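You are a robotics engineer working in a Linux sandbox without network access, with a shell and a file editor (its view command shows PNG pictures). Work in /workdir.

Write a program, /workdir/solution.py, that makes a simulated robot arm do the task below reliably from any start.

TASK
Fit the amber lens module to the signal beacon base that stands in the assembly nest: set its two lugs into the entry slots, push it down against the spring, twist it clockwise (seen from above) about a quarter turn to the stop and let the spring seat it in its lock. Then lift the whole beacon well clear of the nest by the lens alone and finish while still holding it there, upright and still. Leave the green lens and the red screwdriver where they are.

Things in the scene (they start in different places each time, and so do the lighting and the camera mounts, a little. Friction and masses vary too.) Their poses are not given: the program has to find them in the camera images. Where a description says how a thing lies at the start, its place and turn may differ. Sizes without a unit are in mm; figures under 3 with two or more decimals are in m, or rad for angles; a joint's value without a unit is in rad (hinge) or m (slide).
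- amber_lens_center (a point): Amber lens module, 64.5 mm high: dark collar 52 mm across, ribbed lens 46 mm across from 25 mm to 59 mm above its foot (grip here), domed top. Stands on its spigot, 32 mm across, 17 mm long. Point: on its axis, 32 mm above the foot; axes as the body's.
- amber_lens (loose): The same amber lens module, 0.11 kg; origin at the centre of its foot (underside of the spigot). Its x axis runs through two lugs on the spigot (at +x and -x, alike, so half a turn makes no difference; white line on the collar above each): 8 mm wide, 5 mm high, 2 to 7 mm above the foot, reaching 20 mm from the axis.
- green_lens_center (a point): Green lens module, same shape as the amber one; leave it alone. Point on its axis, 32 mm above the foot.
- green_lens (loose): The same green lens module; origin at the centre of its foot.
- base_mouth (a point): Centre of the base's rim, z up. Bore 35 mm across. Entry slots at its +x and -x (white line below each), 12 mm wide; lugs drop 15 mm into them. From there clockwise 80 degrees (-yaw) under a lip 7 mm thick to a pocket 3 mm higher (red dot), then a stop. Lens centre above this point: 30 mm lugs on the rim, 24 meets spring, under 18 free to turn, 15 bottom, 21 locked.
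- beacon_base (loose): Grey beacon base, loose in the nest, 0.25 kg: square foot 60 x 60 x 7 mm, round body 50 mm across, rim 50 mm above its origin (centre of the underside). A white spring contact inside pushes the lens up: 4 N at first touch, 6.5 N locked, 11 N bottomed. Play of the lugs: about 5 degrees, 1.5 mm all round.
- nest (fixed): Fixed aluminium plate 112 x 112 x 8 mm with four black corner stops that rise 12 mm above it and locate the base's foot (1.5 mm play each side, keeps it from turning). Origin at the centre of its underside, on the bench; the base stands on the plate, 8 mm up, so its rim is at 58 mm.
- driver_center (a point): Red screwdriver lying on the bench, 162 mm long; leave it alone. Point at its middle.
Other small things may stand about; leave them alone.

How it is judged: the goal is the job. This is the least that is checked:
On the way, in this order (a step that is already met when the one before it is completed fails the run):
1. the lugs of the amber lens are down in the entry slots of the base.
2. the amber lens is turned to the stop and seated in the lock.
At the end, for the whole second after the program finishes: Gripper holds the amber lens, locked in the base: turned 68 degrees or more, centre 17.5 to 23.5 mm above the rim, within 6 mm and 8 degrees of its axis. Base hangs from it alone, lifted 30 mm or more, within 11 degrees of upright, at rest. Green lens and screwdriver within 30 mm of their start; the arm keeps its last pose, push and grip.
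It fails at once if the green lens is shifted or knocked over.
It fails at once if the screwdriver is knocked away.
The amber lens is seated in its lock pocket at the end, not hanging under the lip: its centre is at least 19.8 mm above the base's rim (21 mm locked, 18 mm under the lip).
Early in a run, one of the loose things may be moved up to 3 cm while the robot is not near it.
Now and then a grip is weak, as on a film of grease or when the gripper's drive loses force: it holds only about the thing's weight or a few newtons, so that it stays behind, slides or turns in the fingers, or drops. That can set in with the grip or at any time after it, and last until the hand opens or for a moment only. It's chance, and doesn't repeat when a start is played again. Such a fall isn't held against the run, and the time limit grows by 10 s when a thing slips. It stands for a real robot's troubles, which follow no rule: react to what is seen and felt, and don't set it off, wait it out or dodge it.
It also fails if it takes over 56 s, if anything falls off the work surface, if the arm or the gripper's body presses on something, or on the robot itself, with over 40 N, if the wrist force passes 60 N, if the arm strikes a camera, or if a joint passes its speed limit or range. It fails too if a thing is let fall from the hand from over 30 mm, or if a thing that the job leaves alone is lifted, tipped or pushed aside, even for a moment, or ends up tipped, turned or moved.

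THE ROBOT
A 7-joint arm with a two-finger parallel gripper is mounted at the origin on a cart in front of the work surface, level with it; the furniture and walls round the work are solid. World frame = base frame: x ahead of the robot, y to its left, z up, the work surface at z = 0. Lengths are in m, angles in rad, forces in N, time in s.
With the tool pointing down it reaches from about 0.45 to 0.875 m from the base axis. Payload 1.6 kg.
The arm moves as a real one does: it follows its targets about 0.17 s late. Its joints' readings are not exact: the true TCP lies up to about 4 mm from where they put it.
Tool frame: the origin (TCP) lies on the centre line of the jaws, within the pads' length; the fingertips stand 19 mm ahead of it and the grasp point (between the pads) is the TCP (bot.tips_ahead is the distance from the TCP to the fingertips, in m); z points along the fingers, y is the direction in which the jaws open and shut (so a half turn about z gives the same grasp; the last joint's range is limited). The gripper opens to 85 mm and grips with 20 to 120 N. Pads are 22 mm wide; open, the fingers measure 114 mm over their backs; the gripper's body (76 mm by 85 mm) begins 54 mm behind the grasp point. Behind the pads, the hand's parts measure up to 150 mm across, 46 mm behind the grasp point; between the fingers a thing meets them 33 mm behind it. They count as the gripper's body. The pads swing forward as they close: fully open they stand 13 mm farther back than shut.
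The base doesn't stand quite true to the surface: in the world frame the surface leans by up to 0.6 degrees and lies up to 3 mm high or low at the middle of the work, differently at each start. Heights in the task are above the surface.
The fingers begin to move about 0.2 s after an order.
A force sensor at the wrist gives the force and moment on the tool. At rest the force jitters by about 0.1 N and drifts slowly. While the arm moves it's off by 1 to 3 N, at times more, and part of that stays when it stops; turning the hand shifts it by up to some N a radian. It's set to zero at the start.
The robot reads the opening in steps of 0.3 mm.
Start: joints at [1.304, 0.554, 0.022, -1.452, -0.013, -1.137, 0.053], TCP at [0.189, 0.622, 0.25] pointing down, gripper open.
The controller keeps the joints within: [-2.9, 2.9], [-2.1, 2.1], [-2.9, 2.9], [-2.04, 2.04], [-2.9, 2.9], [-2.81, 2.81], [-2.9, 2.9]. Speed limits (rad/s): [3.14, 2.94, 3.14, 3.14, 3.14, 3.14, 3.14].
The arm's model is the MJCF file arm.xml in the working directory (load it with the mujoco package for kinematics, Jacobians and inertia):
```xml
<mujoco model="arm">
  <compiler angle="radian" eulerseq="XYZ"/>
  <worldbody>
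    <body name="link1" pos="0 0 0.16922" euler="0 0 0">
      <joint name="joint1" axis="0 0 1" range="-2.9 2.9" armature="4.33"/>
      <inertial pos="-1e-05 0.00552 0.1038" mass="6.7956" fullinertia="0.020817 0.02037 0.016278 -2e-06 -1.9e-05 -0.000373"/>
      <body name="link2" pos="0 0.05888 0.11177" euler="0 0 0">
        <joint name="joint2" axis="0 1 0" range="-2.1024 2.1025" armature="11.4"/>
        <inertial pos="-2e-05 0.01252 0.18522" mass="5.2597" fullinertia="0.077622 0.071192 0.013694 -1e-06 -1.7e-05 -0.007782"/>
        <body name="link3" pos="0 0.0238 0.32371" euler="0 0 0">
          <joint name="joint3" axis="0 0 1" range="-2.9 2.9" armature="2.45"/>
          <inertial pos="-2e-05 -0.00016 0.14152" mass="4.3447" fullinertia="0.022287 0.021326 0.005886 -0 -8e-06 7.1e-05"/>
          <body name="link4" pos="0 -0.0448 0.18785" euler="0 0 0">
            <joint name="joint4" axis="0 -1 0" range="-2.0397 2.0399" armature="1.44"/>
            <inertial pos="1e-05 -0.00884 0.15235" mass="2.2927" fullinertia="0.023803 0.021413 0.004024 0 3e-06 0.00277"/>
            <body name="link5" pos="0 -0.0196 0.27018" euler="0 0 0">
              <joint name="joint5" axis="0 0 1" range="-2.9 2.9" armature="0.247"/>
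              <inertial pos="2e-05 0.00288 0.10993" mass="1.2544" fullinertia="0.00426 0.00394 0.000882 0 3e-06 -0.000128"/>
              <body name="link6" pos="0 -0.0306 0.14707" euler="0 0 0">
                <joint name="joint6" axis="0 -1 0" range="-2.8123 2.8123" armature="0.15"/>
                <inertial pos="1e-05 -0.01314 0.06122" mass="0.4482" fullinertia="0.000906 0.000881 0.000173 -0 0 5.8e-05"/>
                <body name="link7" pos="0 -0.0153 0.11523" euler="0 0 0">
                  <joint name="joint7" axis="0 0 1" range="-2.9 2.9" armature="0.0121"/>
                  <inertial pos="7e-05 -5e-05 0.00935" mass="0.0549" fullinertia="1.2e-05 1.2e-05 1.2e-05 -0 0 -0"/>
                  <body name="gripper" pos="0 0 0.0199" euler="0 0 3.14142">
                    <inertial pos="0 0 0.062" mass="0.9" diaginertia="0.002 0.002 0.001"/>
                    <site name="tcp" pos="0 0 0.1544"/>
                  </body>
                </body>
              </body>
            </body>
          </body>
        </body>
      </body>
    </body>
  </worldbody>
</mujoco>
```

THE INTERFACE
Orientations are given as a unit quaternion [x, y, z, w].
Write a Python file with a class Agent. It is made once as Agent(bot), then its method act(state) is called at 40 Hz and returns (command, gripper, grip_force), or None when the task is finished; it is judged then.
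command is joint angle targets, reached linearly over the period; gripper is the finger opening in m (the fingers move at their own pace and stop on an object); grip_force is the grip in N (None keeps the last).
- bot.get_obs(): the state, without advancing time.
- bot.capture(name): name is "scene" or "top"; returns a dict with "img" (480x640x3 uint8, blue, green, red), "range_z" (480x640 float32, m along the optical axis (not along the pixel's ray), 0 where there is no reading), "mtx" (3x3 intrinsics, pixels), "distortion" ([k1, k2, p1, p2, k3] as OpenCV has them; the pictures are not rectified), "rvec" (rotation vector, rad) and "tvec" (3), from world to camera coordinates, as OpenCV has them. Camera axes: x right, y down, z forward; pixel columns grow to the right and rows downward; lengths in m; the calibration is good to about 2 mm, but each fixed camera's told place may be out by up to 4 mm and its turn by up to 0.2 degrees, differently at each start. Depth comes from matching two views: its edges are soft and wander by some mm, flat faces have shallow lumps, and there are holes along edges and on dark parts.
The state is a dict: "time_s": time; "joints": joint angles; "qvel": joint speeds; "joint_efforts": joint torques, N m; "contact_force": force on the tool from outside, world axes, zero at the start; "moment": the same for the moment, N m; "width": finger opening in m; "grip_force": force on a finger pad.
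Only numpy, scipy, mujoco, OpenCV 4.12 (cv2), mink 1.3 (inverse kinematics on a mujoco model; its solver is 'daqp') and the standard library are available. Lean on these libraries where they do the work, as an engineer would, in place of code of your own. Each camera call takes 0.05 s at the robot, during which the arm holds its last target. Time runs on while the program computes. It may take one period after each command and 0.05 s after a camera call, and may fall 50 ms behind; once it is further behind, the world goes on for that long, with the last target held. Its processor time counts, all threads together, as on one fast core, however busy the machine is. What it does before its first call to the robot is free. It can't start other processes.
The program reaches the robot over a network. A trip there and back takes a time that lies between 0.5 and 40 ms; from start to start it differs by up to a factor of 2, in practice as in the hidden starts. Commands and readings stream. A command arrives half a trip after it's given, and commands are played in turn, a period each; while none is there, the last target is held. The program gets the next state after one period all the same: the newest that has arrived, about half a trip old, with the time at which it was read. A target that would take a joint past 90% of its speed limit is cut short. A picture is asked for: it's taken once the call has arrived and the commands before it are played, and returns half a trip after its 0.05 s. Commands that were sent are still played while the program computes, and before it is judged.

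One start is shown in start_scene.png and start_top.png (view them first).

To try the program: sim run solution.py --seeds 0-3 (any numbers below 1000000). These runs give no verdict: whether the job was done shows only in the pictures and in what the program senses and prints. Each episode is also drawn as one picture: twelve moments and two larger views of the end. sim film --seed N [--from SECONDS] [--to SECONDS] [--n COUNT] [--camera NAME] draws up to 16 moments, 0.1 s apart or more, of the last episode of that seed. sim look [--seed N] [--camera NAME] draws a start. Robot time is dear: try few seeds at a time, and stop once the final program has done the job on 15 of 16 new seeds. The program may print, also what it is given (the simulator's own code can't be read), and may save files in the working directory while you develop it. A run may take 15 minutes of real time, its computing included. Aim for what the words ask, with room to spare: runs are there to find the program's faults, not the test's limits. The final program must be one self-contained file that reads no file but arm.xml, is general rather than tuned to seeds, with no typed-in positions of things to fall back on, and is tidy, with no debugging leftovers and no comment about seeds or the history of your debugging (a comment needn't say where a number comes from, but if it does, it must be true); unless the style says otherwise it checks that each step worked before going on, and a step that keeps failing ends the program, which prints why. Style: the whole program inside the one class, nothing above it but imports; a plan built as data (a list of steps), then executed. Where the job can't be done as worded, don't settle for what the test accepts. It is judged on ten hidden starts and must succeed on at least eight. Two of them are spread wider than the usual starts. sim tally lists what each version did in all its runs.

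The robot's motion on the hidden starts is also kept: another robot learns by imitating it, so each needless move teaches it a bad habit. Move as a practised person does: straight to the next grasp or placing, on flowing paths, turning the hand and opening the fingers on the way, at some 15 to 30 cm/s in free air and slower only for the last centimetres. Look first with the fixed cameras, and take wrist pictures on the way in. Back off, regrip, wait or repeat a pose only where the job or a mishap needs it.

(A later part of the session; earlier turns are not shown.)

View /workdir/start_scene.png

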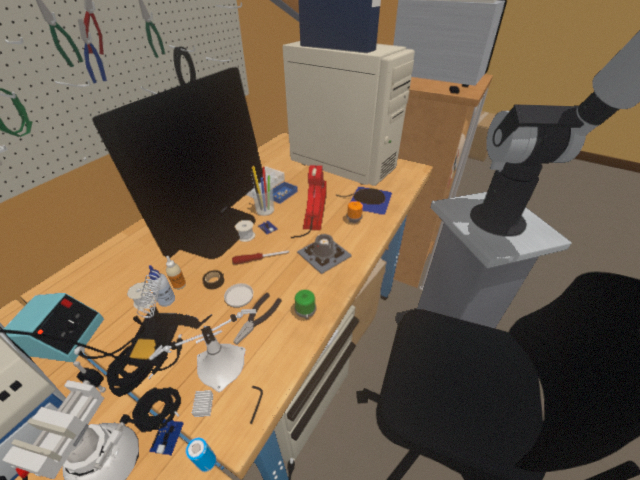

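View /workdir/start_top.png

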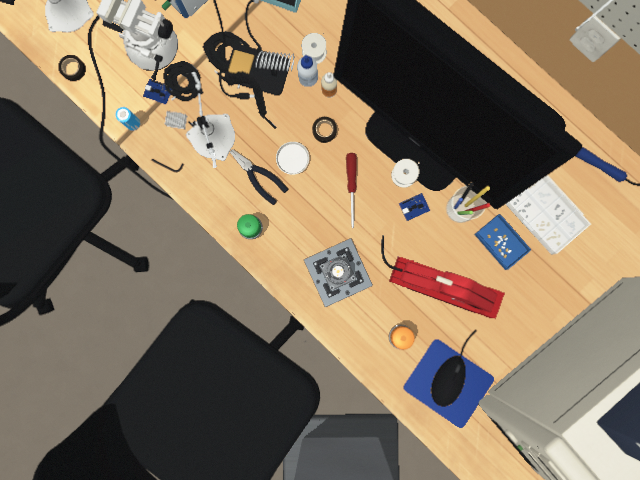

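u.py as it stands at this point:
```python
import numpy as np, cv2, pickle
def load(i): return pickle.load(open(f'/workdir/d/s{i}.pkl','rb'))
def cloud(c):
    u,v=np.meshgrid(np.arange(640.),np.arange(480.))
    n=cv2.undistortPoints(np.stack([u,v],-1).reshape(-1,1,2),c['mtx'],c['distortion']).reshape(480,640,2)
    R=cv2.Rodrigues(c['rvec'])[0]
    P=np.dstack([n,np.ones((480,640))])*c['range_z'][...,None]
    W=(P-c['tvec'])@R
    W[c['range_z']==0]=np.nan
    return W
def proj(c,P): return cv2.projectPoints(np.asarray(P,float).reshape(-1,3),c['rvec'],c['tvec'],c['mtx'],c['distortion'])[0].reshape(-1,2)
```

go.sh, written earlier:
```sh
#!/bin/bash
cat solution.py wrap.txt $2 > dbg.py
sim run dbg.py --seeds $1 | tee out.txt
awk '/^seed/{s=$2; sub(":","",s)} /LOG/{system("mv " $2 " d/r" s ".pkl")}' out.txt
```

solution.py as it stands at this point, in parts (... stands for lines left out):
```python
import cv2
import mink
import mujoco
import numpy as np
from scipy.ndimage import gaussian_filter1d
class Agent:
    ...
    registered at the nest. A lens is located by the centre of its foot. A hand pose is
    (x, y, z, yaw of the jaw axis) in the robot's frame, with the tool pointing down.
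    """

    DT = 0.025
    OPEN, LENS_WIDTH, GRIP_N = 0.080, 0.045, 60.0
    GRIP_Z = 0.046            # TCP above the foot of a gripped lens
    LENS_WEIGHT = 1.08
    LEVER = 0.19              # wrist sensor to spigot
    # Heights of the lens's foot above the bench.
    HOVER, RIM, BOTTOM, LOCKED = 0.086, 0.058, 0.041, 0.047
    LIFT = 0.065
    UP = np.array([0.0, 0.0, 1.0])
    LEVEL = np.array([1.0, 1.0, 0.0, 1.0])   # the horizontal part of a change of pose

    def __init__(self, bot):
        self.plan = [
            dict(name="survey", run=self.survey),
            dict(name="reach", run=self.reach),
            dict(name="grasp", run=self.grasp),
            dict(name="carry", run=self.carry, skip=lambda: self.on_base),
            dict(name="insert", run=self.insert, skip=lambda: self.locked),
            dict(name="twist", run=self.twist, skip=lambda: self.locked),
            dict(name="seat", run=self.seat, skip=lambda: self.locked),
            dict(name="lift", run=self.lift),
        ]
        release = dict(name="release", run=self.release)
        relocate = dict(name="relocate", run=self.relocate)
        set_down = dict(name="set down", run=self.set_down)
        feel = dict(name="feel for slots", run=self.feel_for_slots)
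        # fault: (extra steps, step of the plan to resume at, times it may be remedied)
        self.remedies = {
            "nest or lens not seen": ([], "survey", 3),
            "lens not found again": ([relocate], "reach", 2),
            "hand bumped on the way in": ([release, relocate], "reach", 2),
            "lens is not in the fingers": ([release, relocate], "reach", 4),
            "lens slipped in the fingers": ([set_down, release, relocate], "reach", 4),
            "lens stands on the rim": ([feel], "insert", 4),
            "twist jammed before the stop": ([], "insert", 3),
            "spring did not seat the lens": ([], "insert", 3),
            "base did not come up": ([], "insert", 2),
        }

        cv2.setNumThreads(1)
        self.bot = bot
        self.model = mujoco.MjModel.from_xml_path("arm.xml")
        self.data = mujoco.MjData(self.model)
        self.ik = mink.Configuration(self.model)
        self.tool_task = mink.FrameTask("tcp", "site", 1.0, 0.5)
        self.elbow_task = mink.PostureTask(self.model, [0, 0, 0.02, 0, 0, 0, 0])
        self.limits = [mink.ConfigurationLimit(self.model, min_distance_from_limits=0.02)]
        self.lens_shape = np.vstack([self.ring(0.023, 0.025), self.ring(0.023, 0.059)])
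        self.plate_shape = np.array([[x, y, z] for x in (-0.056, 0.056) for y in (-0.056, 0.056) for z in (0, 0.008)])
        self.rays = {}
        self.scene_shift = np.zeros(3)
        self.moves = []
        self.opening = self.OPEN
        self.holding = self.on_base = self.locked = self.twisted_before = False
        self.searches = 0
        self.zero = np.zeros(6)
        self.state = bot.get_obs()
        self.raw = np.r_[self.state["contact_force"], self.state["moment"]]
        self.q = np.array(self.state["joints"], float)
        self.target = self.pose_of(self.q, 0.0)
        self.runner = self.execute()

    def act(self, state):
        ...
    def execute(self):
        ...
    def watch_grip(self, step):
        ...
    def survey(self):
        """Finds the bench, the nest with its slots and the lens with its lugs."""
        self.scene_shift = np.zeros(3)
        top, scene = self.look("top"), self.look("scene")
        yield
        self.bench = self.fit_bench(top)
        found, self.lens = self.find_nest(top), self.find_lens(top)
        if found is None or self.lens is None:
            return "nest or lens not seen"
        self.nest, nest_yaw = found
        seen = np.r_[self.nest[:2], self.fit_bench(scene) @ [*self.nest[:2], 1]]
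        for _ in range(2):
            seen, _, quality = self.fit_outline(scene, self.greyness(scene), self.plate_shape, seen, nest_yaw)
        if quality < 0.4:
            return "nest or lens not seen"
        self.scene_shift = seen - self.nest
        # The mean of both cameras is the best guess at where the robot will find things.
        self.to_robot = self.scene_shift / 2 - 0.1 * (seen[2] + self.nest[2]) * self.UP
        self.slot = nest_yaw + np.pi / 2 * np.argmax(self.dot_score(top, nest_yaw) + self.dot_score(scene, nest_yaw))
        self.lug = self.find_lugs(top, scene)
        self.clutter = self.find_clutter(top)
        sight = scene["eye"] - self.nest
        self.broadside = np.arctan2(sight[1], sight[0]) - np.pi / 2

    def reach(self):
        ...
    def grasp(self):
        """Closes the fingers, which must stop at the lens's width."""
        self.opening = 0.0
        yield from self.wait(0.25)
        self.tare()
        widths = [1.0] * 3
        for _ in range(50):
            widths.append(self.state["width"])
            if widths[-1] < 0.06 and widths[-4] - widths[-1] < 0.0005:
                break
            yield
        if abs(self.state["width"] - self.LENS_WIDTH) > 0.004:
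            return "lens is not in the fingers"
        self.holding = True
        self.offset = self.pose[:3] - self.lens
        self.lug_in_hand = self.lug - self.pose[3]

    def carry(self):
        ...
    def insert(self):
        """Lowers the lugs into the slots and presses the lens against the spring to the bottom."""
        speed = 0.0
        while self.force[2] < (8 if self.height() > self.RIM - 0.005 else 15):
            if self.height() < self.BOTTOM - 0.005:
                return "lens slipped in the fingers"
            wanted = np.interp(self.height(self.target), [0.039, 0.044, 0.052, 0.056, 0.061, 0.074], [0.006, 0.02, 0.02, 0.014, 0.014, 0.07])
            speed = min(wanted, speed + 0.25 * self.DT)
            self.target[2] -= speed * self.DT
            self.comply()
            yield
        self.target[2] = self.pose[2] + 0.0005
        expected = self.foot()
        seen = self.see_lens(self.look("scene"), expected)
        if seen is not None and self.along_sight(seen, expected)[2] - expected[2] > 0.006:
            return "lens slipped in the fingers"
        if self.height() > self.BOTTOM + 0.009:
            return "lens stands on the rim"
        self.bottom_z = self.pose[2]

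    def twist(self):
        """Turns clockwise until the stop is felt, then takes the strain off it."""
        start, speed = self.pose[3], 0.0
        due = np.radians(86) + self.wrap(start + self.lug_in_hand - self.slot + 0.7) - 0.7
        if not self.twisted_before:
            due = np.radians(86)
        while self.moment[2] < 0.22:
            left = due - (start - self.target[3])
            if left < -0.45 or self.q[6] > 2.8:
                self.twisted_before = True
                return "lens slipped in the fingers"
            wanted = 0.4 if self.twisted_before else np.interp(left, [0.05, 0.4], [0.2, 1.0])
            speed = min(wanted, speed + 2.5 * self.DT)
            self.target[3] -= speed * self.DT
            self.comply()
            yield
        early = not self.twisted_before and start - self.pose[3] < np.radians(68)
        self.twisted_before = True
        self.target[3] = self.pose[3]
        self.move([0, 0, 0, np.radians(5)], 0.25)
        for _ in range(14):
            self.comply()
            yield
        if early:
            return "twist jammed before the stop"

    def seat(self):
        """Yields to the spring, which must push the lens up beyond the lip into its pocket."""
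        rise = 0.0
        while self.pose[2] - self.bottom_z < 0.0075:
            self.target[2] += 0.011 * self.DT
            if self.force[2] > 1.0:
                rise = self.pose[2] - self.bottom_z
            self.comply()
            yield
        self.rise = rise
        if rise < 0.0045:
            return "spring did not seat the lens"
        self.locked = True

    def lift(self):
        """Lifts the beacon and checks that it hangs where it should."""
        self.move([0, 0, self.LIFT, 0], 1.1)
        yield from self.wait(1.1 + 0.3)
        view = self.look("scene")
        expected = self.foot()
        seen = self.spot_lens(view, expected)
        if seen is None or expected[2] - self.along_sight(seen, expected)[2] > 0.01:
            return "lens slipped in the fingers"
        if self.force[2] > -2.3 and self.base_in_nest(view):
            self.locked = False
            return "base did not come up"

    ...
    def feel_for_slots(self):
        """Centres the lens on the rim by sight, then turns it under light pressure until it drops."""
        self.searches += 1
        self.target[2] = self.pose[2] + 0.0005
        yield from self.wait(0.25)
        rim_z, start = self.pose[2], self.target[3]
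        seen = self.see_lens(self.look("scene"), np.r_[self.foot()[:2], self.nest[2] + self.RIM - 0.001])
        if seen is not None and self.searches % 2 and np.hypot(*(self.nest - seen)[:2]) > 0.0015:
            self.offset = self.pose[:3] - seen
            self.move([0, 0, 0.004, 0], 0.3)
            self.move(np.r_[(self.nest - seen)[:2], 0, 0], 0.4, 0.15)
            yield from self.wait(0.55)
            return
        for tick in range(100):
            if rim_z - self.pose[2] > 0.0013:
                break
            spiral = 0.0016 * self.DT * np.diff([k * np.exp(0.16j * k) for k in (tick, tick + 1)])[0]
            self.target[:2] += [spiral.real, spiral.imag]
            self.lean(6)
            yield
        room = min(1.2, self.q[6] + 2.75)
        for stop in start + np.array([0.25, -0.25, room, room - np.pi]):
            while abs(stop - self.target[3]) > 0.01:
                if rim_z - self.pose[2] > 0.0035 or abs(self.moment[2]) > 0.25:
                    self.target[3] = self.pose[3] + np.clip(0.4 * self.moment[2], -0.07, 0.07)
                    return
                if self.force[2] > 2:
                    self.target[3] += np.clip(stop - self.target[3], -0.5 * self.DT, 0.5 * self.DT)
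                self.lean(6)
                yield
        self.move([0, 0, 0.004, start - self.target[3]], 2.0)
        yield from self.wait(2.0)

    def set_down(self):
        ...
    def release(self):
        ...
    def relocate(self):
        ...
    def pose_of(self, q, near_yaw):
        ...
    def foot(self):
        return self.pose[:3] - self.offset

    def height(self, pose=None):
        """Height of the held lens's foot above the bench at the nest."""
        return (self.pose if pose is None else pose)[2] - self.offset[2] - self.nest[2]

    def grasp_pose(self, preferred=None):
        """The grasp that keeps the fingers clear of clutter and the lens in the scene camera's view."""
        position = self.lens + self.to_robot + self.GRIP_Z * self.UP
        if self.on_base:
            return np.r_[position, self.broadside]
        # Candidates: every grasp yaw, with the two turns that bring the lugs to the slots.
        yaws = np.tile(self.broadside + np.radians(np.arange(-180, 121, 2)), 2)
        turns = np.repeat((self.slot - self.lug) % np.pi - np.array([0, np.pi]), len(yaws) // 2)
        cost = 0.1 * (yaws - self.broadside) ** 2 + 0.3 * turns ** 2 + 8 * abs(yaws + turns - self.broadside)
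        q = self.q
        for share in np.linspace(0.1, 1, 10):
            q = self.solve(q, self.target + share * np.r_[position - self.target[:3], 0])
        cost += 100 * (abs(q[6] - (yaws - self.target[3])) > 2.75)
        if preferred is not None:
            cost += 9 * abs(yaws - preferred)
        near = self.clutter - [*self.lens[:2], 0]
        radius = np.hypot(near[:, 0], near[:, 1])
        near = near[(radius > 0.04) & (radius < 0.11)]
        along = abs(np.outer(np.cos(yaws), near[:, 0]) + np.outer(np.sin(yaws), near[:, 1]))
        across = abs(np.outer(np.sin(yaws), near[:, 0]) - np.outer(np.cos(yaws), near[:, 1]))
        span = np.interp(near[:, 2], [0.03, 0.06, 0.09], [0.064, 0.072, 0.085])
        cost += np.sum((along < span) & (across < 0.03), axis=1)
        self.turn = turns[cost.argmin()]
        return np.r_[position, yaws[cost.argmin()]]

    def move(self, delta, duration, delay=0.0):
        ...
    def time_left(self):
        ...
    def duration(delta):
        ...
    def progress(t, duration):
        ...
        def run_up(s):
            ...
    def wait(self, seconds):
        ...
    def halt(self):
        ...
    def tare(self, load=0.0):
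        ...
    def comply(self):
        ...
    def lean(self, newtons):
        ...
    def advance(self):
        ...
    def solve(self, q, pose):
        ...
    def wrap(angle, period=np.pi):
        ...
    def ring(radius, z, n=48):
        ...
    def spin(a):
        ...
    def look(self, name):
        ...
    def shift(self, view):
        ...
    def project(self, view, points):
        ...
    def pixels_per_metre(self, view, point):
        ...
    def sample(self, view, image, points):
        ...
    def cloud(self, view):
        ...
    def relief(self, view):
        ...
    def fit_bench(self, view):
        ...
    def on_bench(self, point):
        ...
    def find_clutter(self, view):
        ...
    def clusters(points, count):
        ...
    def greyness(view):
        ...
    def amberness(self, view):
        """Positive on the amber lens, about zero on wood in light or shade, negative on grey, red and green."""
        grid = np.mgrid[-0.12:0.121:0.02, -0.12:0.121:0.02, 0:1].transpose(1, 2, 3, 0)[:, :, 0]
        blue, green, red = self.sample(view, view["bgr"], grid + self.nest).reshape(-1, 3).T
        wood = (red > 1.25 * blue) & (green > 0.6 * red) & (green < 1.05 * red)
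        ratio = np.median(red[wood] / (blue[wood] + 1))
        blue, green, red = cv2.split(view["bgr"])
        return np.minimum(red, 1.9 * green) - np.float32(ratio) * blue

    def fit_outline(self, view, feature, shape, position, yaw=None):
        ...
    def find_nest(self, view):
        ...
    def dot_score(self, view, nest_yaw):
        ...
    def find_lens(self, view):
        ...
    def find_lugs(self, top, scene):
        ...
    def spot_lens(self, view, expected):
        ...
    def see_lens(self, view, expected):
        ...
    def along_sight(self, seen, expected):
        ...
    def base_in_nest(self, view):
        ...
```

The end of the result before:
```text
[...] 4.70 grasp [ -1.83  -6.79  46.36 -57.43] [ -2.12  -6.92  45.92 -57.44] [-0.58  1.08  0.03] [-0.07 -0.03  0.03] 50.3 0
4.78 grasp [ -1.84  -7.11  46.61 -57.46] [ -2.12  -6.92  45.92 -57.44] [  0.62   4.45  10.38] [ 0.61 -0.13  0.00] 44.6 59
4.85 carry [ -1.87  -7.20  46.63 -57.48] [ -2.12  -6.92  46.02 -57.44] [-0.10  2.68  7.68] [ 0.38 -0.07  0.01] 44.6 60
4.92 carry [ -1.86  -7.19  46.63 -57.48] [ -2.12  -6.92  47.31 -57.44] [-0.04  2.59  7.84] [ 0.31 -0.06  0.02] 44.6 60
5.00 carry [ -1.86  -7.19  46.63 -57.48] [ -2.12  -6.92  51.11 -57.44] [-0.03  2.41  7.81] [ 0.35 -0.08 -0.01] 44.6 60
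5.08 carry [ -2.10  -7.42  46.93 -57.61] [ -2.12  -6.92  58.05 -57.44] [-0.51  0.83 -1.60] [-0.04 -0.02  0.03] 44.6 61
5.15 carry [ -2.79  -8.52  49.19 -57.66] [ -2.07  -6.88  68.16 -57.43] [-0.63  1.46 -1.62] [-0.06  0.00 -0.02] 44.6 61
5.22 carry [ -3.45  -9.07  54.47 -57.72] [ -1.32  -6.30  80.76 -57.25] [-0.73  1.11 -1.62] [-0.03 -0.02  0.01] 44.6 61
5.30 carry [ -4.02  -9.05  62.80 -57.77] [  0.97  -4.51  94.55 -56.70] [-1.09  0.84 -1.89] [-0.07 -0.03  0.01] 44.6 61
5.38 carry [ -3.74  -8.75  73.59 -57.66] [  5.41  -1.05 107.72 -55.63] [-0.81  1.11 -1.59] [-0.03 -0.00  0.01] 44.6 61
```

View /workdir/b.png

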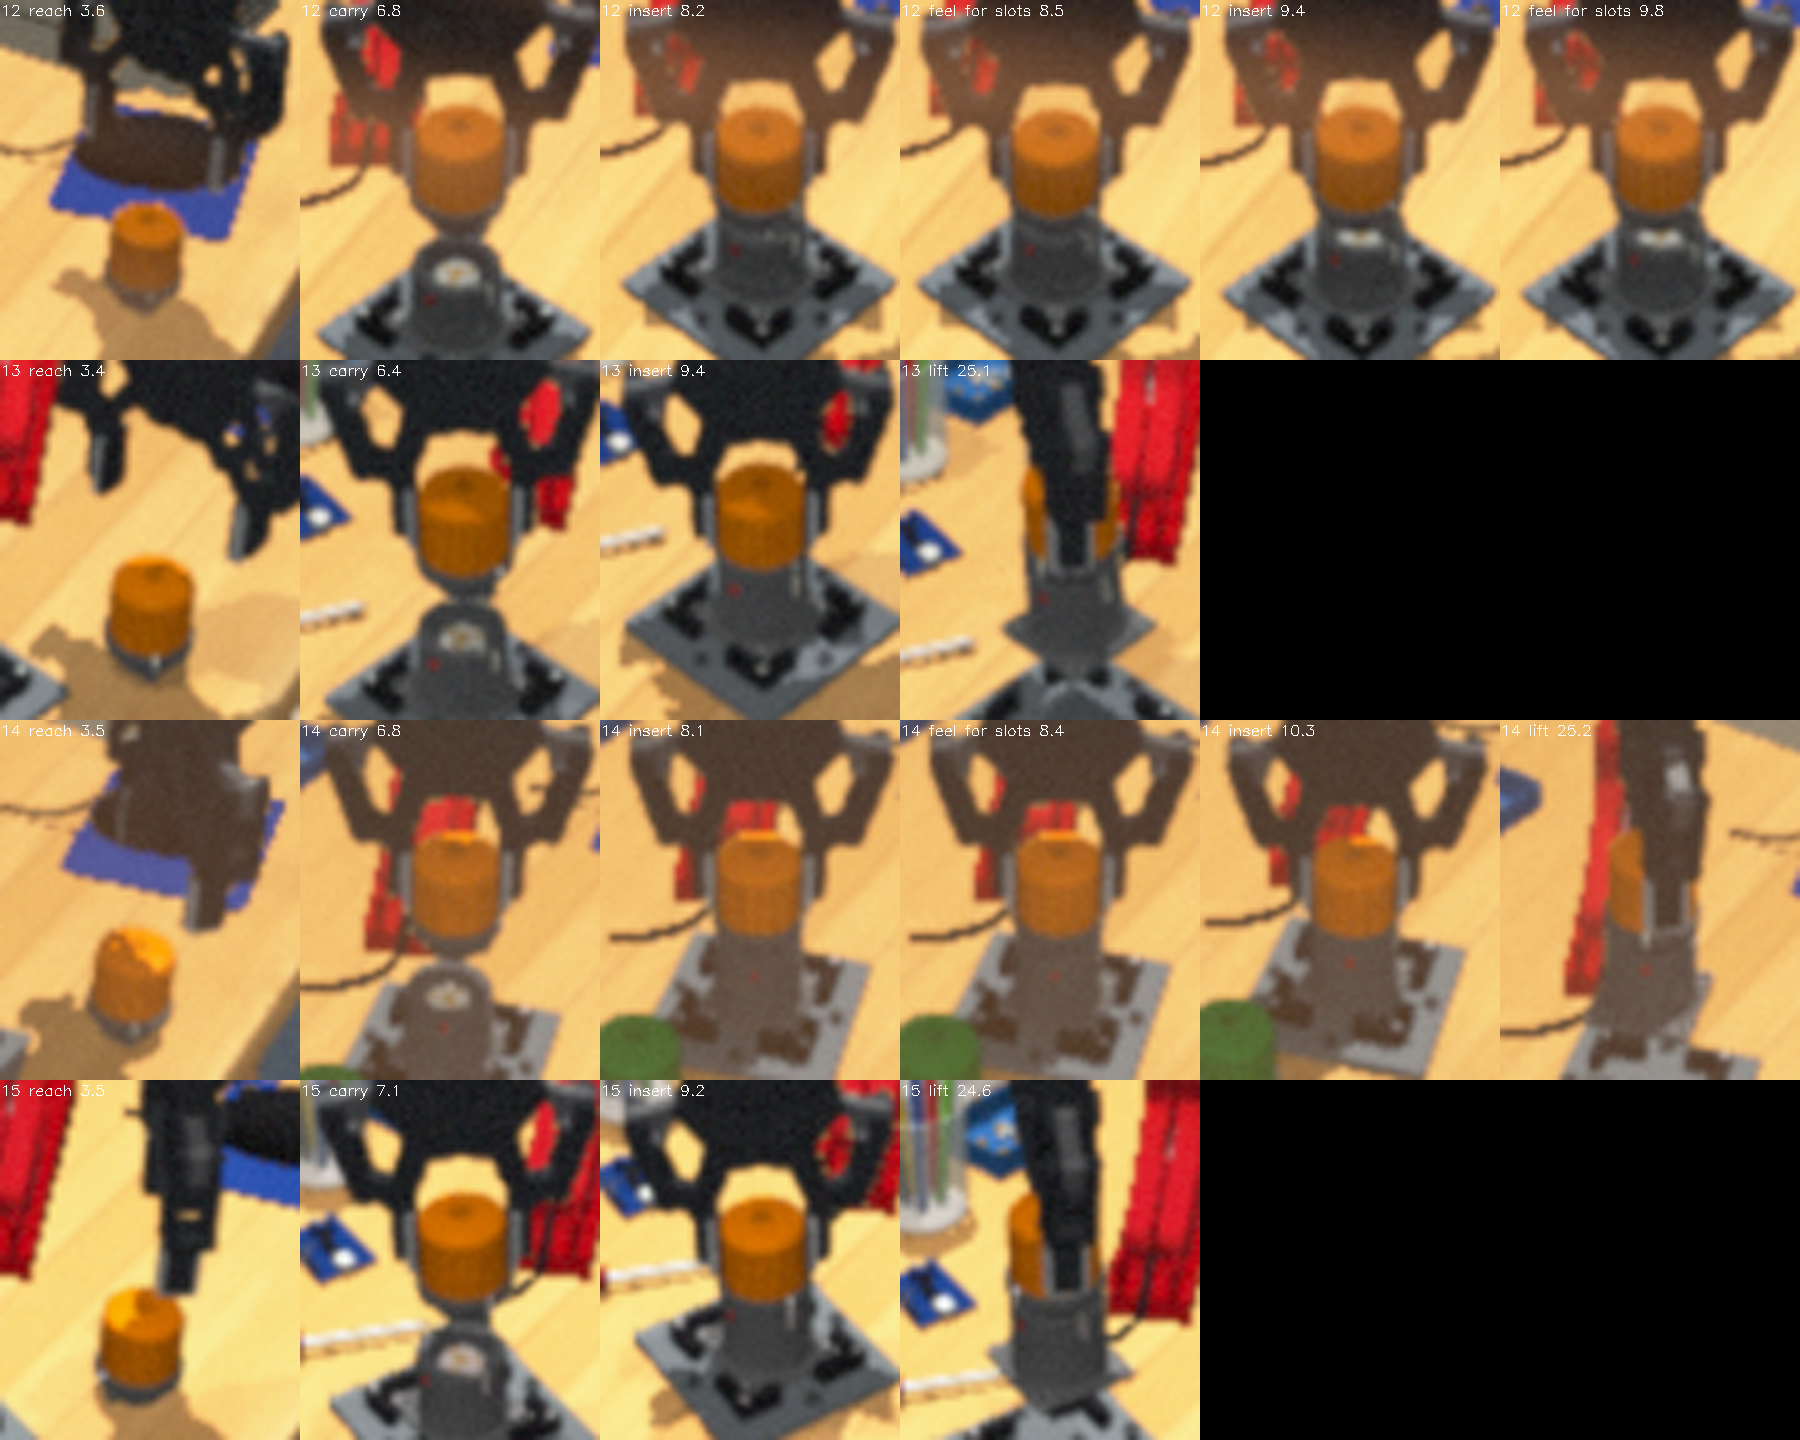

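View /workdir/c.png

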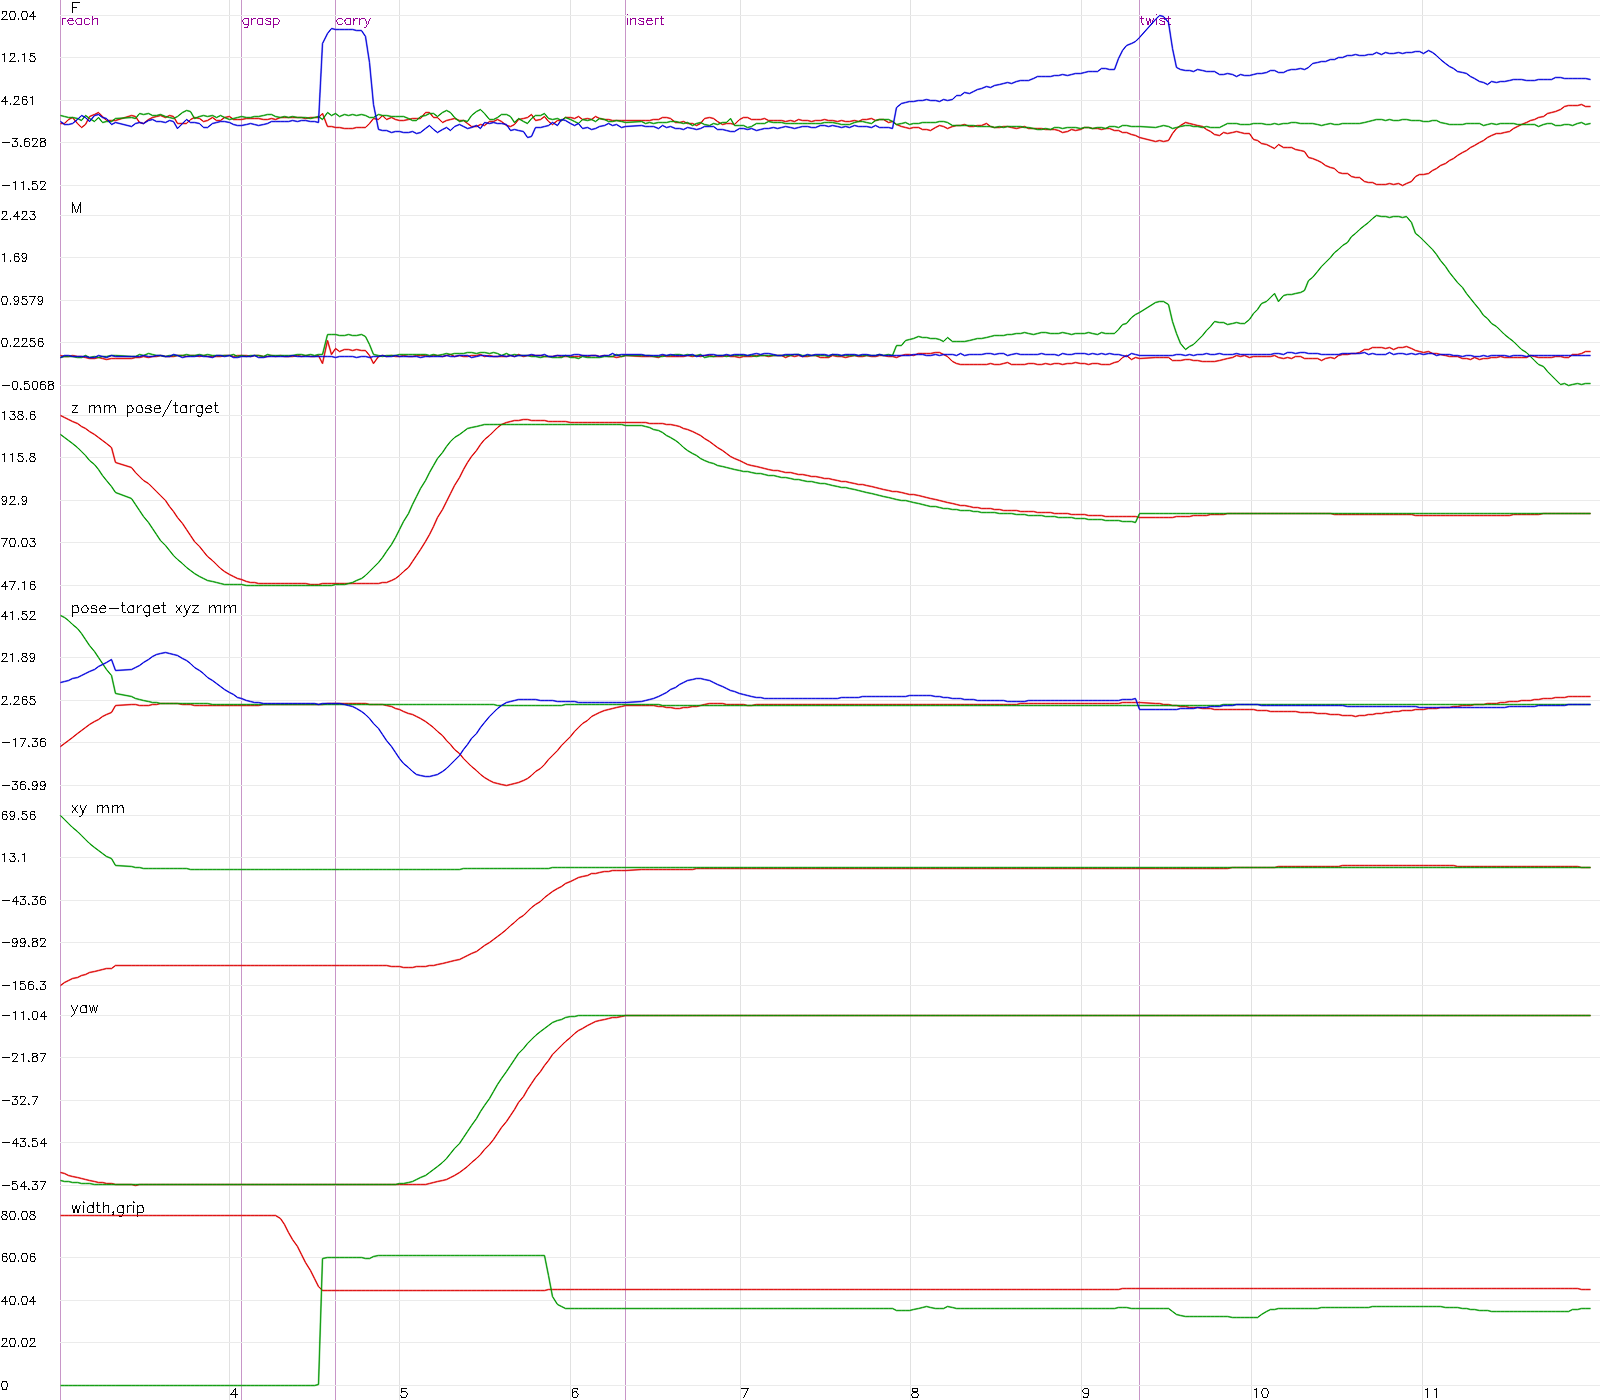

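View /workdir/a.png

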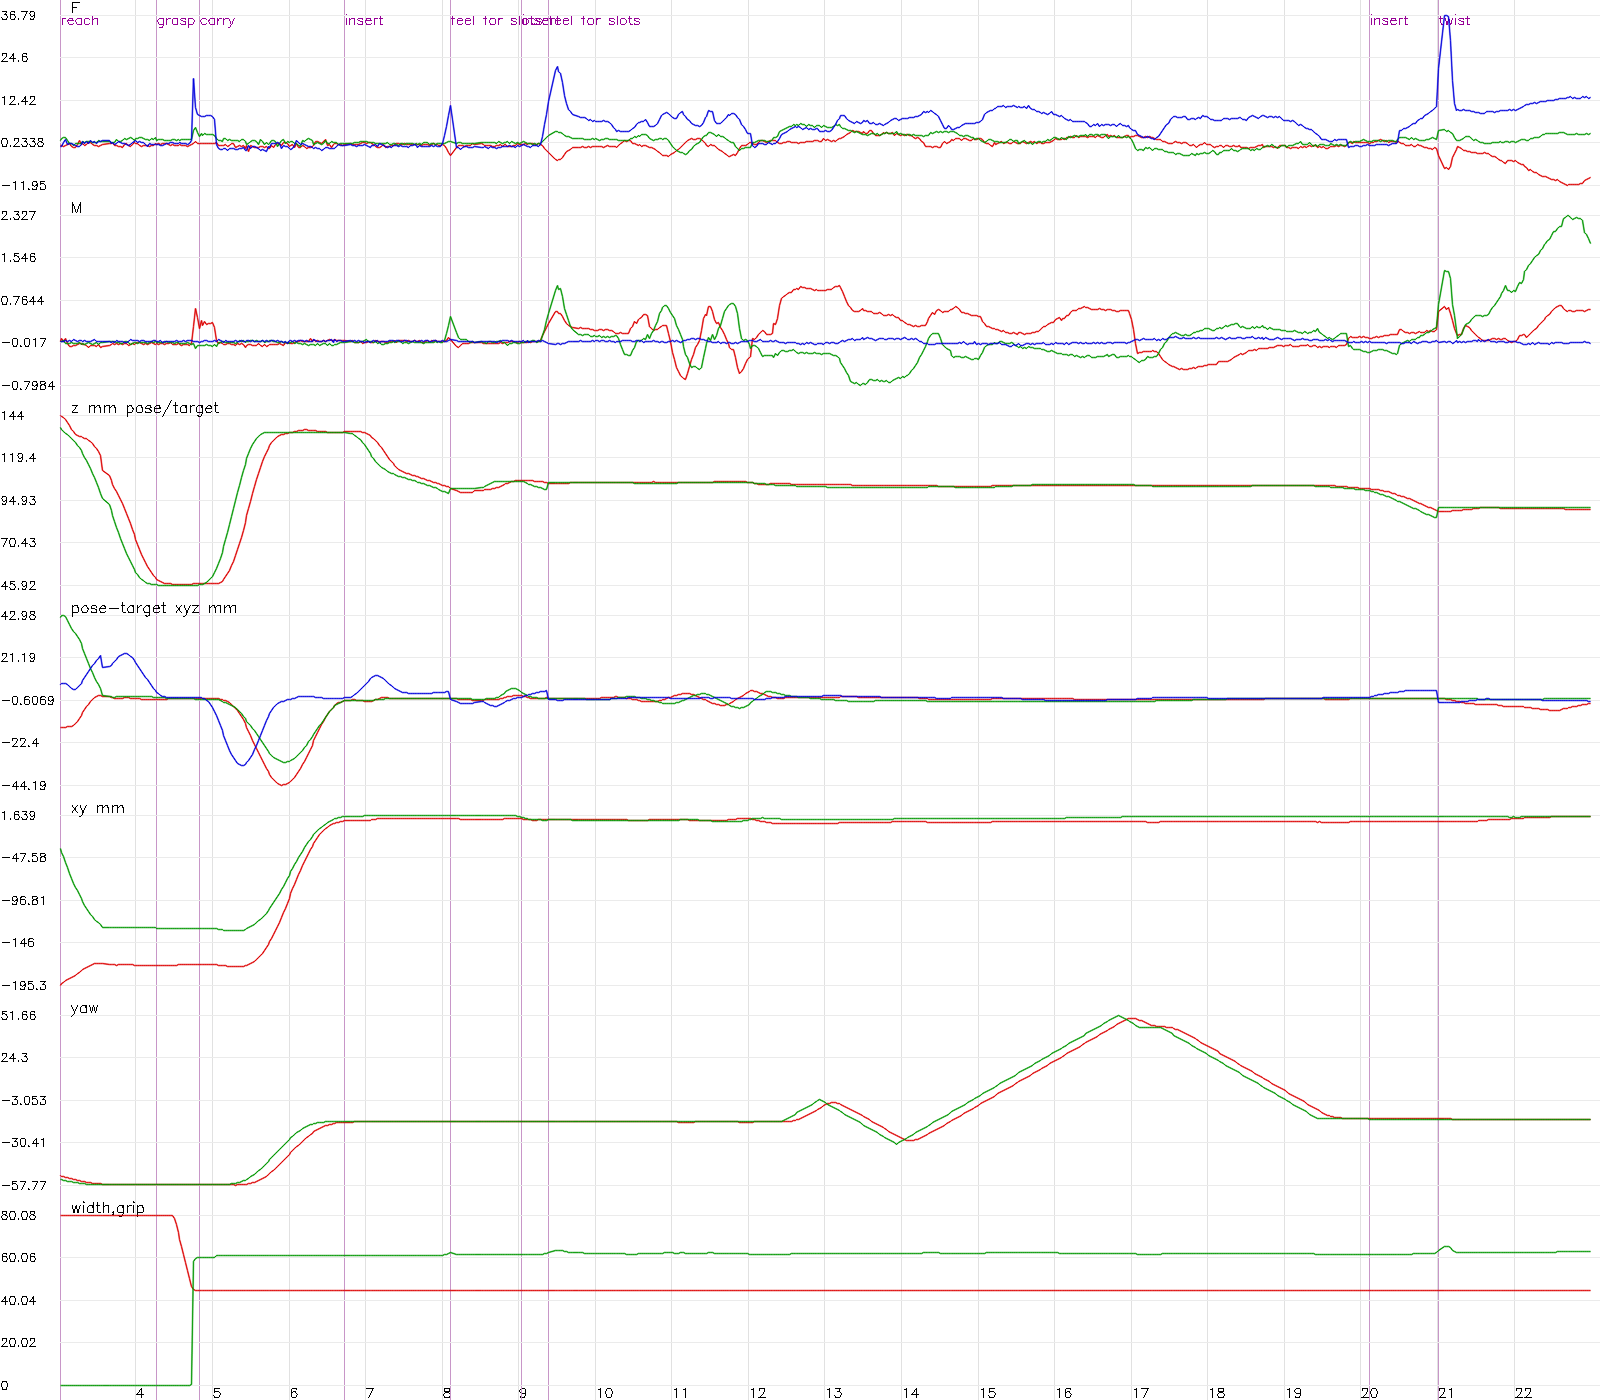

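```bash
cd /workdir; cat > ed.py <<'E'
s=open('solution.py').read()
def rep(a,b):
    global s
    assert s.count(a)==1,a
    s=s.replace(a,b)
def between(a,b,new):
    global s
    i=s.index(a);j=s.index(b,i);s=s[:i]+new+s[j:]
def save(): open('solution.py','w').write(s)
E
python3 - <<'E'
exec(open('ed.py').read())
between("        speed = 0.0\n        while self.force[2] < (8","    def twist(self)",'''        speed, stalled = 0.0, 0.0
        while stalled < 0.4 and (self.force[2] < 15 or self.height() > self.SPRING):
            if self.height() < self.BOTTOM - 0.005:
                return "lens slipped in the fingers"
            wanted = np.interp(self.height(self.target), [0.039, 0.044, 0.052, 0.056, 0.061, 0.074], [0.006, 0.02, 0.02, 0.014, 0.014, 0.07])
            speed = min(wanted, speed + 0.25 * self.DT)
            self.target[2] -= speed * self.DT
            if self.force[2] > 8 and self.height() > self.SPRING:
                # Touching the rim: a bounded push lets the lens slide in if it is only just off.
                self.target[2] = max(self.target[2], self.pose[2] - 0.0015)
                stalled += self.DT
            self.comply()
            yield
        self.target[2] = self.pose[2] + 0.0005
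        self.contact_z = self.pose[2]
        view = self.look("scene")
        seen = self.see_lens(view, self.foot())
        if seen is not None and self.along_sight(seen, self.foot())[2] - self.foot()[2] > 0.0035:
            return "lens slipped in the fingers"
        if self.height() > self.SPRING:
            return "lens stands on the rim"

''')
s=s.replace("self.bottom_z","self.contact_z")
rep("HOVER, RIM, BOTTOM, LOCKED = 0.086, 0.058, 0.041, 0.047","HOVER, RIM, SPRING, LOCKED, BOTTOM = 0.086, 0.058, 0.050, 0.047, 0.041")
rep("self.offset = self.pose[:3] - self.lens\n","self.offset = self.pose[:3] - self.lens + self.SAG * self.UP\n")
rep("    LENS_WEIGHT = 1.08\n","    SAG = 0.0006              # allowance for the lens hanging lower once it is off the bench\n    LENS_WEIGHT = 1.08\n")
rep('''        self.locked = True

''','''        self.locked = True
        if self.grip_is_weak():
            return "grip is too weak to lift with"

''')
rep('''        if self.force[2] > -2.3 and''','''        if self.grip_is_weak():
            return "grip is too weak to lift with"
        if self.force[2] > -2.3 and''')
rep('''            "lens stands on''','''            "grip is too weak to lift with": ([set_down, release, relocate], "reach", 3),
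            "lens stands on''')
rep('''    def grasp_pose(''','''    def grip_is_weak(self):
        return self.state["grip_force"] < 0.7 * self.GRIP_N

    def grasp_pose(''')
between("        for tick in range(100)","        self.move([0, 0, 0.004, start",'''        for tick in range(100):
            if rim_z - self.pose[2] > 0.0013:
                break
            spiral = 0.0016 * self.DT * np.diff([k * np.exp(0.16j * k) for k in (tick, tick + 1)])[0]
            self.target[:2] += [spiral.real, spiral.imag]
            self.lean(8)
            yield
        self.target[:2] = self.pose[:2] if rim_z - self.pose[2] > 0.0013 else centre
        room = min(1.2, self.q[6] + 2.75)
        for stop, speed in ((0.25, 0.35), (-0.25, 0.35), (room, 0.55), (room - np.pi, 0.55)):
            while abs(left := start + stop - self.target[3]) > 0.01:
                if self.pose[2] < rim_z - 0.0035 or abs(self.moment[2]) > 0.25:
                    self.target[3] = self.pose[3] + np.clip(0.4 * self.moment[2], -0.07, 0.07)
                    return
                if self.force[2] > 5.5:
                    self.target[3] += np.clip(left, -speed * self.DT, speed * self.DT)
                else:
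                    self.target[3] = self.pose[3]
                self.lean(10)
                yield
''')
rep("rim_z, start = self.pose[2], self.target[3]","rim_z, centre, start = self.pose[2], self.target[:2].copy(), self.target[3]")
rep("        return np.minimum(red, 1.9 * green) - np.float32(ratio) * blue","        return np.maximum(np.minimum(red, 1.9 * green) - np.float32(ratio) * blue, -40)")
save()
E
cat > ev.py <<'E'
from u import *
import solution,sys
for sd in range(2,16):
    r=pickle.load(open(f'd/r{sd}.pkl','rb'));L=r['log'];g=np.array([l['grip_force'] for l in L if l['tag'] in('carry','insert','twist','seat','lift')]);print(sd,'min grip',g.min().round(),end=' ')
    if sd<8: print();continue
    class B:
        def get_obs(s): return L[0]
        def capture(s,n): return s.c
    b=B();a=solution.Agent(b);a.nest=r['info']['nest'];a.scene_shift=r['info']['scene_shift']
    for c in r['pics']:
        if 'exp' in c and c['tag'] in('reach','carry'):
            b.c=c;p=a.see_lens(a.look('scene'),c['exp']);print(c['tag'],np.round((p-c['seen'])[:2]*1e3,1),round(a.last_seen[2],2),end=' ')
    print()
E
python3 ev.py; ./go.sh 16-27 | grep -v -e LOG -e drawn -e printed
```

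```text
2 min grip 61.0 
3 min grip 61.0 
4 min grip 59.0 
5 min grip 61.0 
6 min grip 61.0 
7 min grip 58.0 
8 min grip 61.0 reach [0. 0.] 0.9 carry [0.1 0.3] 0.86 
9 min grip 61.0 reach [-0.1 -0.1] 0.97 carry [-0.  -0.1] 0.99 
10 min grip 60.0 reach [-0.2  0.3] 0.99 carry [0.1 0.3] 0.87 
11 min grip 60.0 reach [-0.1 -0.4] 1.0 carry [0.1 0. ] 0.98 
12 min grip 60.0 reach [0.7 2.4] 0.45 carry [ 0. -0.] 0.96 
13 min grip 32.0 reach [ 0.1 -0.4] 1.0 carry [0.  0.2] 0.92 
14 min grip 59.0 reach [-0.1 -0.3] 0.9 carry [0.5 1.7] 0.77 
15 min grip 59.0 reach [-0.  -0.1] 0.92 carry [-0.  0.] 0.98 
seed 16: ran (16.16 s, 0.05 s of it while the program computed)
  peaks (forces smoothed over 0.04 s; joint_speed as a share of its limit): {'wrist_N': 22.5, 'joint_speed': 0.54}
      lens [ 0.4542 -0.0026  0.0034] nest [0.7065 0.0192 0.0038] lug 174 slot 127 score 0.43 next 0.09
      3.4 reach seen (array([ 0.2, -0. ]), array([-0.5, -1.2]), 0.91) h -0.3
      grasp yaw 28 turn -47 broadside -6 [ 0.4471 -0.0203  0.0035]
      6.7 carry seen (array([-0.3, -3.2]), array([-0.6, -3.8]), 0.77) h 86.3
      9.2 insert seen (array([0.3, 0.1]), array([0., 0.]), 0.78) h 40.0
      twist 87.4 xy [ 0.5 -0.2]
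      rise 5.9
      end drop -0.0 Fz -3.1 in nest False
    Done: the beacon hangs from the locked lens.
seed 17: ran (15.52 s, 0.07 s of it while the program computed)
  peaks (forces smoothed over 0.04 s; joint_speed as a share of its limit): {'wrist_N': 18.32, 'joint_speed': 0.48}
      lens [0.6426 0.1854 0.0018] nest [0.5934 0.062  0.0007] lug 51 slot 130 score 0.49 next 0.05
      3.2 reach seen (array([-0.8, -0.7]), array([-0.5, -1. ]), 0.78) h 1.1
      grasp yaw -95 turn 79 broadside -17 [0.6426 0.1853 0.0018]
      6.7 carry seen (array([-1.1, -2.4]), array([-2. , -6.1]), 0.92) h 87.7
      8.9 insert seen (array([-0.5, -0.1]), array([-1.2, -3.1]), 1.0) h 40.8
      twist 84.0 xy [ 0.1 -0.2]
      rise 5.7
      end drop 0.0 Fz -4.0 in nest False
    Done: the beacon hangs from the locked lens.
seed 18: ran (15.83 s, 0.06 s of it while the program computed)
  peaks (forces smoothed over 0.04 s; joint_speed as a share of its limit): {'wrist_N': 27.96, 'joint_speed': 0.39}
      lens [ 0.4819 -0.0748 -0.0119] nest [ 0.6625  0.0354 -0.0099] lug 64 slot 115 score 0.71 next 0.12
      3.7 reach seen (array([0.4, 1.2]), array([0., 0.]), 1.0) h -1.8
      grasp yaw -58 turn 51 broadside -10 [ 0.4852 -0.0448 -0.0117]
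      6.8 carry seen (array([-0.2,  0.7]), array([-1.2, -0.5]), 1.0) h 86.8
      9.1 insert seen (array([0.4, 0.3]), array([0., 0.]), 1.0) h 40.9
      twist 84.9 xy [-1.5  1.6]
      rise 6.0
      end drop -0.2 Fz -3.9 in nest False
    Done: the beacon hangs from the locked lens.
seed 19: ran (16.91 s, 0.06 s of it while the program computed)
  peaks (forces smoothed over 0.04 s; joint_speed as a share of its limit): {'wrist_N': 20.25, 'joint_speed': 0.56}
      lens [ 0.5019 -0.1278 -0.0046] nest [ 0.6997  0.0417 -0.0018] lug 158 slot 114 score 0.26 next 0.09
      3.9 reach seen (array([-1.7, -2.2]), array([-3.1, -3.5]), 0.9) h -2.8
      grasp yaw 37 turn -44 broadside -7 [ 0.5019 -0.1278 -0.0046]
      7.5 carry seen (array([-0.9, -3.4]), array([-0.9, -4.8]), 1.0) h 86.4
      10.1 insert seen (array([0.3, 0.4]), array([-0.5, -0.5]), 1.0) h 39.9
      twist 86.7 xy [-0.2 -0.5]
      rise 5.8
      end drop 0.0 Fz -3.1 in nest False
    Done: the beacon hangs from the locked lens.
seed 20: ran (15.07 s)
  peaks (forces smoothed over 0.04 s; joint_speed as a share of its limit): {'wrist_N': 20.53, 'joint_speed': 0.3}
      lens [0.5987 0.1513 0.0025] nest [0.7019 0.0431 0.004 ] lug 117 slot 135 score 0.39 next 0.08
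      3.1 reach seen (array([ 0.3, -1.3]), array([-0.6, -2.3]), 0.9) h -1.3
      grasp yaw -23 turn 18 broadside -5 [0.5978 0.1275 0.0027]
      6.0 carry seen (array([-2.6, -1.1]), array([-2.5, -2. ]), 0.9) h 87.1
      8.8 insert seen (array([0.4, 0.3]), array([-0.5, -0.5]), 1.0) h 40.5
      twist 79.1 xy [-3.1  3.3]
      rise 6.0
      end drop -3.0 Fz -3.5 in nest False
    Done: the beacon hangs from the locked lens.
seed 21: ran (18.96 s, 0.07 s of it while the program computed)
  peaks (forces smoothed over 0.04 s; joint_speed as a share of its limit): {'wrist_N': 21.08, 'joint_speed': 0.43}
      lens [0.6872 0.2141 0.0012] nest [0.5746 0.0647 0.0024] lug 75 slot 115 score 0.77 next 0.09
      3.3 reach seen (array([ 15.6, -25.9]), array([ 14.8, -26.7]), 0.89) h -1.2
      grasp yaw 11 turn 40 broadside -19 [0.7027 0.1882 0.0012]
      8.2 carry seen (array([-27.6,   8.8]), array([-13.7,   0.6]), 0.33) h 87.8
      9.7 insert seen (array([14.3, -2.6]), array([2.2, 2.6]), 0.45) h 57.7
    9.7 s, insert: lens stands on the rim
      10.0 feel for slots seen (array([14.2, -3.3]), array([2. , 1.7]), 0.41) h 57.0
      12.4 insert seen (array([-0.9,  0.9]), array([-12.4,   5.4]), 0.38) h 40.3
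      twist 82.4 xy [-0.7 -1.3]
      rise 6.0
      end drop 0.1 Fz -4.1 in nest False
    Done: the beacon hangs from the locked lens.
seed 22: ran (15.84 s, 0.08 s of it while the program computed)
  peaks (forces smoothed over 0.04 s; joint_speed as a share of its limit): {'wrist_N': 22.91, 'joint_speed': 0.4}
      lens [ 0.4624 -0.0449  0.0006] nest [ 0.6737  0.0593 -0.0003] lug 87 slot 141 score 0.81 next 0.09
      3.6 reach seen (array([-0., -1.]), array([-1. , -3.3]), 0.86) h 1.0
      grasp yaw -62 turn 54 broadside -8 [ 0.4624 -0.0448  0.0006]
      6.8 carry seen (array([-2.9,  0.3]), array([-2.8, -0.1]), 0.94) h 86.4
      9.1 insert seen (array([0.3, 0.7]), array([-0.7,  0.1]), 1.0) h 40.6
      twist 84.3 xy [-3.1  3.6]
      rise 5.9
      end drop -3.3 Fz -3.3 in nest False
    Done: the beacon hangs from the locked lens.
seed 23: ran (17.55 s, 0.12 s of it while the program computed)
  peaks (forces smoothed over 0.04 s; joint_speed as a share of its limit): {'wrist_N': 19.26, 'joint_speed': 0.4}
      lens [0.5629 0.0183 0.0008] nest [0.6782 0.0513 0.0015] lug 34 slot 116 score 0.95 next 0.14
      3.5 reach seen (array([ 0.2, -1. ]), array([-0.1, -1.8]), 0.9) h -0.6
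      grasp yaw -90 turn 82 broadside -8 [ 0.5738 -0.0031  0.0009]
      7.0 carry seen (array([0.3, 6. ]), array([-0.5,  4. ]), 0.84) h 87.4
      8.2 insert seen (array([-0. ,  0.3]), array([-0.7,  0.2]), 0.91) h 63.4
    8.2 s, insert: lens stands on the rim
      8.5 feel for slots seen (array([-1.2, -6.6]), array([-1.2, -7.8]), 0.82) h 57.0
      10.8 insert seen (array([ 0. , -0.1]), array([-0.4, -1.8]), 0.82) h 40.4
      twist 84.6 xy [-0.4  2.2]
      rise 5.9
      end drop 0.4 Fz -4.1 in nest False
    Done: the beacon hangs from the locked lens.
seed 24: ran (15.47 s, 0.08 s of it while the program computed)
  peaks (forces smoothed over 0.04 s; joint_speed as a share of its limit): {'wrist_N': 19.96, 'joint_speed': 0.3}
      lens [0.5847 0.1382 0.0054] nest [0.7057 0.0348 0.0049] lug 148 slot 135 score 0.44 next 0.17
      3.2 reach seen (array([-1.4,  0.8]), array([-2.4, -1.1]), 0.76) h 0.1
      grasp yaw 9 turn -13 broadside -6 [0.5748 0.1099 0.0051]
      6.2 carry seen (array([-3.3, -0.4]), array([-4.2, -2.3]), 0.97) h 86.8
      8.5 insert seen (array([ 0.2, -0.1]), array([-0.4, -0.4]), 0.94) h 41.0
      twist 87.6 xy [-0.2  0.1]
      rise 5.8
      end drop -1.4 Fz -3.2 in nest False
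    Done: the beacon hangs from the locked lens.
seed 25: ran (15.31 s)
  peaks (forces smoothed over 0.04 s; joint_speed as a share of its limit): {'wrist_N': 19.57, 'joint_speed': 0.31}
      lens [ 0.6519  0.2081 -0.0006] nest [0.6138 0.0326 0.0003] lug 9 slot 128 score 0.58 next 0.06
      3.1 reach seen (array([ 0.5, -1.2]), array([-0., -1.]), 0.83) h -0.9
      grasp yaw 46 turn -61 broadside -14 [ 0.652   0.2079 -0.0006]
      6.3 carry seen (array([-5.7, -5.7]), array([-6.7, -6.9]), 0.81) h 87.3
      8.6 insert seen (array([0.1, 0.2]), array([-1.1, -3.3]), 0.84) h 40.3
      twist 84.3 xy [ 0.3 -0.4]
      rise 6.0
      end drop 0.0 Fz -3.5 in nest False
    Done: the beacon hangs from the locked lens.
seed 26: ran (15.78 s, 0.06 s of it while the program computed)
  peaks (forces smoothed over 0.04 s; joint_speed as a share of its limit): {'wrist_N': 23.07, 'joint_speed': 0.34}
      lens [ 0.4647 -0.0199  0.0014] nest [0.6355 0.0771 0.0009] lug 81 slot 122 score 0.73 next 0.02
      3.5 reach seen (array([ 0.7, -0.8]), array([ 0.7, -2.6]), 0.99) h 0.5
      grasp yaw -52 turn 41 broadside -12 [ 0.4647 -0.0199  0.0014]
      6.6 carry seen (array([-2.6,  0.8]), array([-2.9, -0. ]), 0.82) h 86.4
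      8.9 insert seen (array([0.6, 1.4]), array([0., 0.]), 1.0) h 40.7
      twist 86.9 xy [-0.1  0.1]
      rise 6.0
      end drop -0.0 Fz -4.0 in nest False
    Done: the beacon hangs from the locked lens.
seed 27: ran (15.72 s, 0.1 s of it while the program computed)
  peaks (forces smoothed over 0.04 s; joint_speed as a share of its limit): {'wrist_N': 21.62, 'joint_speed': 0.42}
      lens [ 0.4603 -0.0048  0.0038] nest [0.663  0.0043 0.0054] lug 119 slot 126 score 0.27 next 0.09
      3.5 reach seen (array([-1.2, -0.6]), array([-3. , -1.3]), 0.93) h -1.6
      grasp yaw -18 turn 7 broadside -10 [ 0.4722 -0.0301  0.0038]
      6.6 carry seen (array([ 0.3, -2.3]), array([-0.8, -4.2]), 0.98) h 86.5
      8.9 insert seen (array([0.2, 0.6]), array([-0.4, -2.1]), 0.93) h 40.7
      twist 86.0 xy [-2.1  1.1]
      rise 5.8
      end drop -3.9 Fz -4.2 in nest False
    Done: the beacon hangs from the locked lens.
12 run
```

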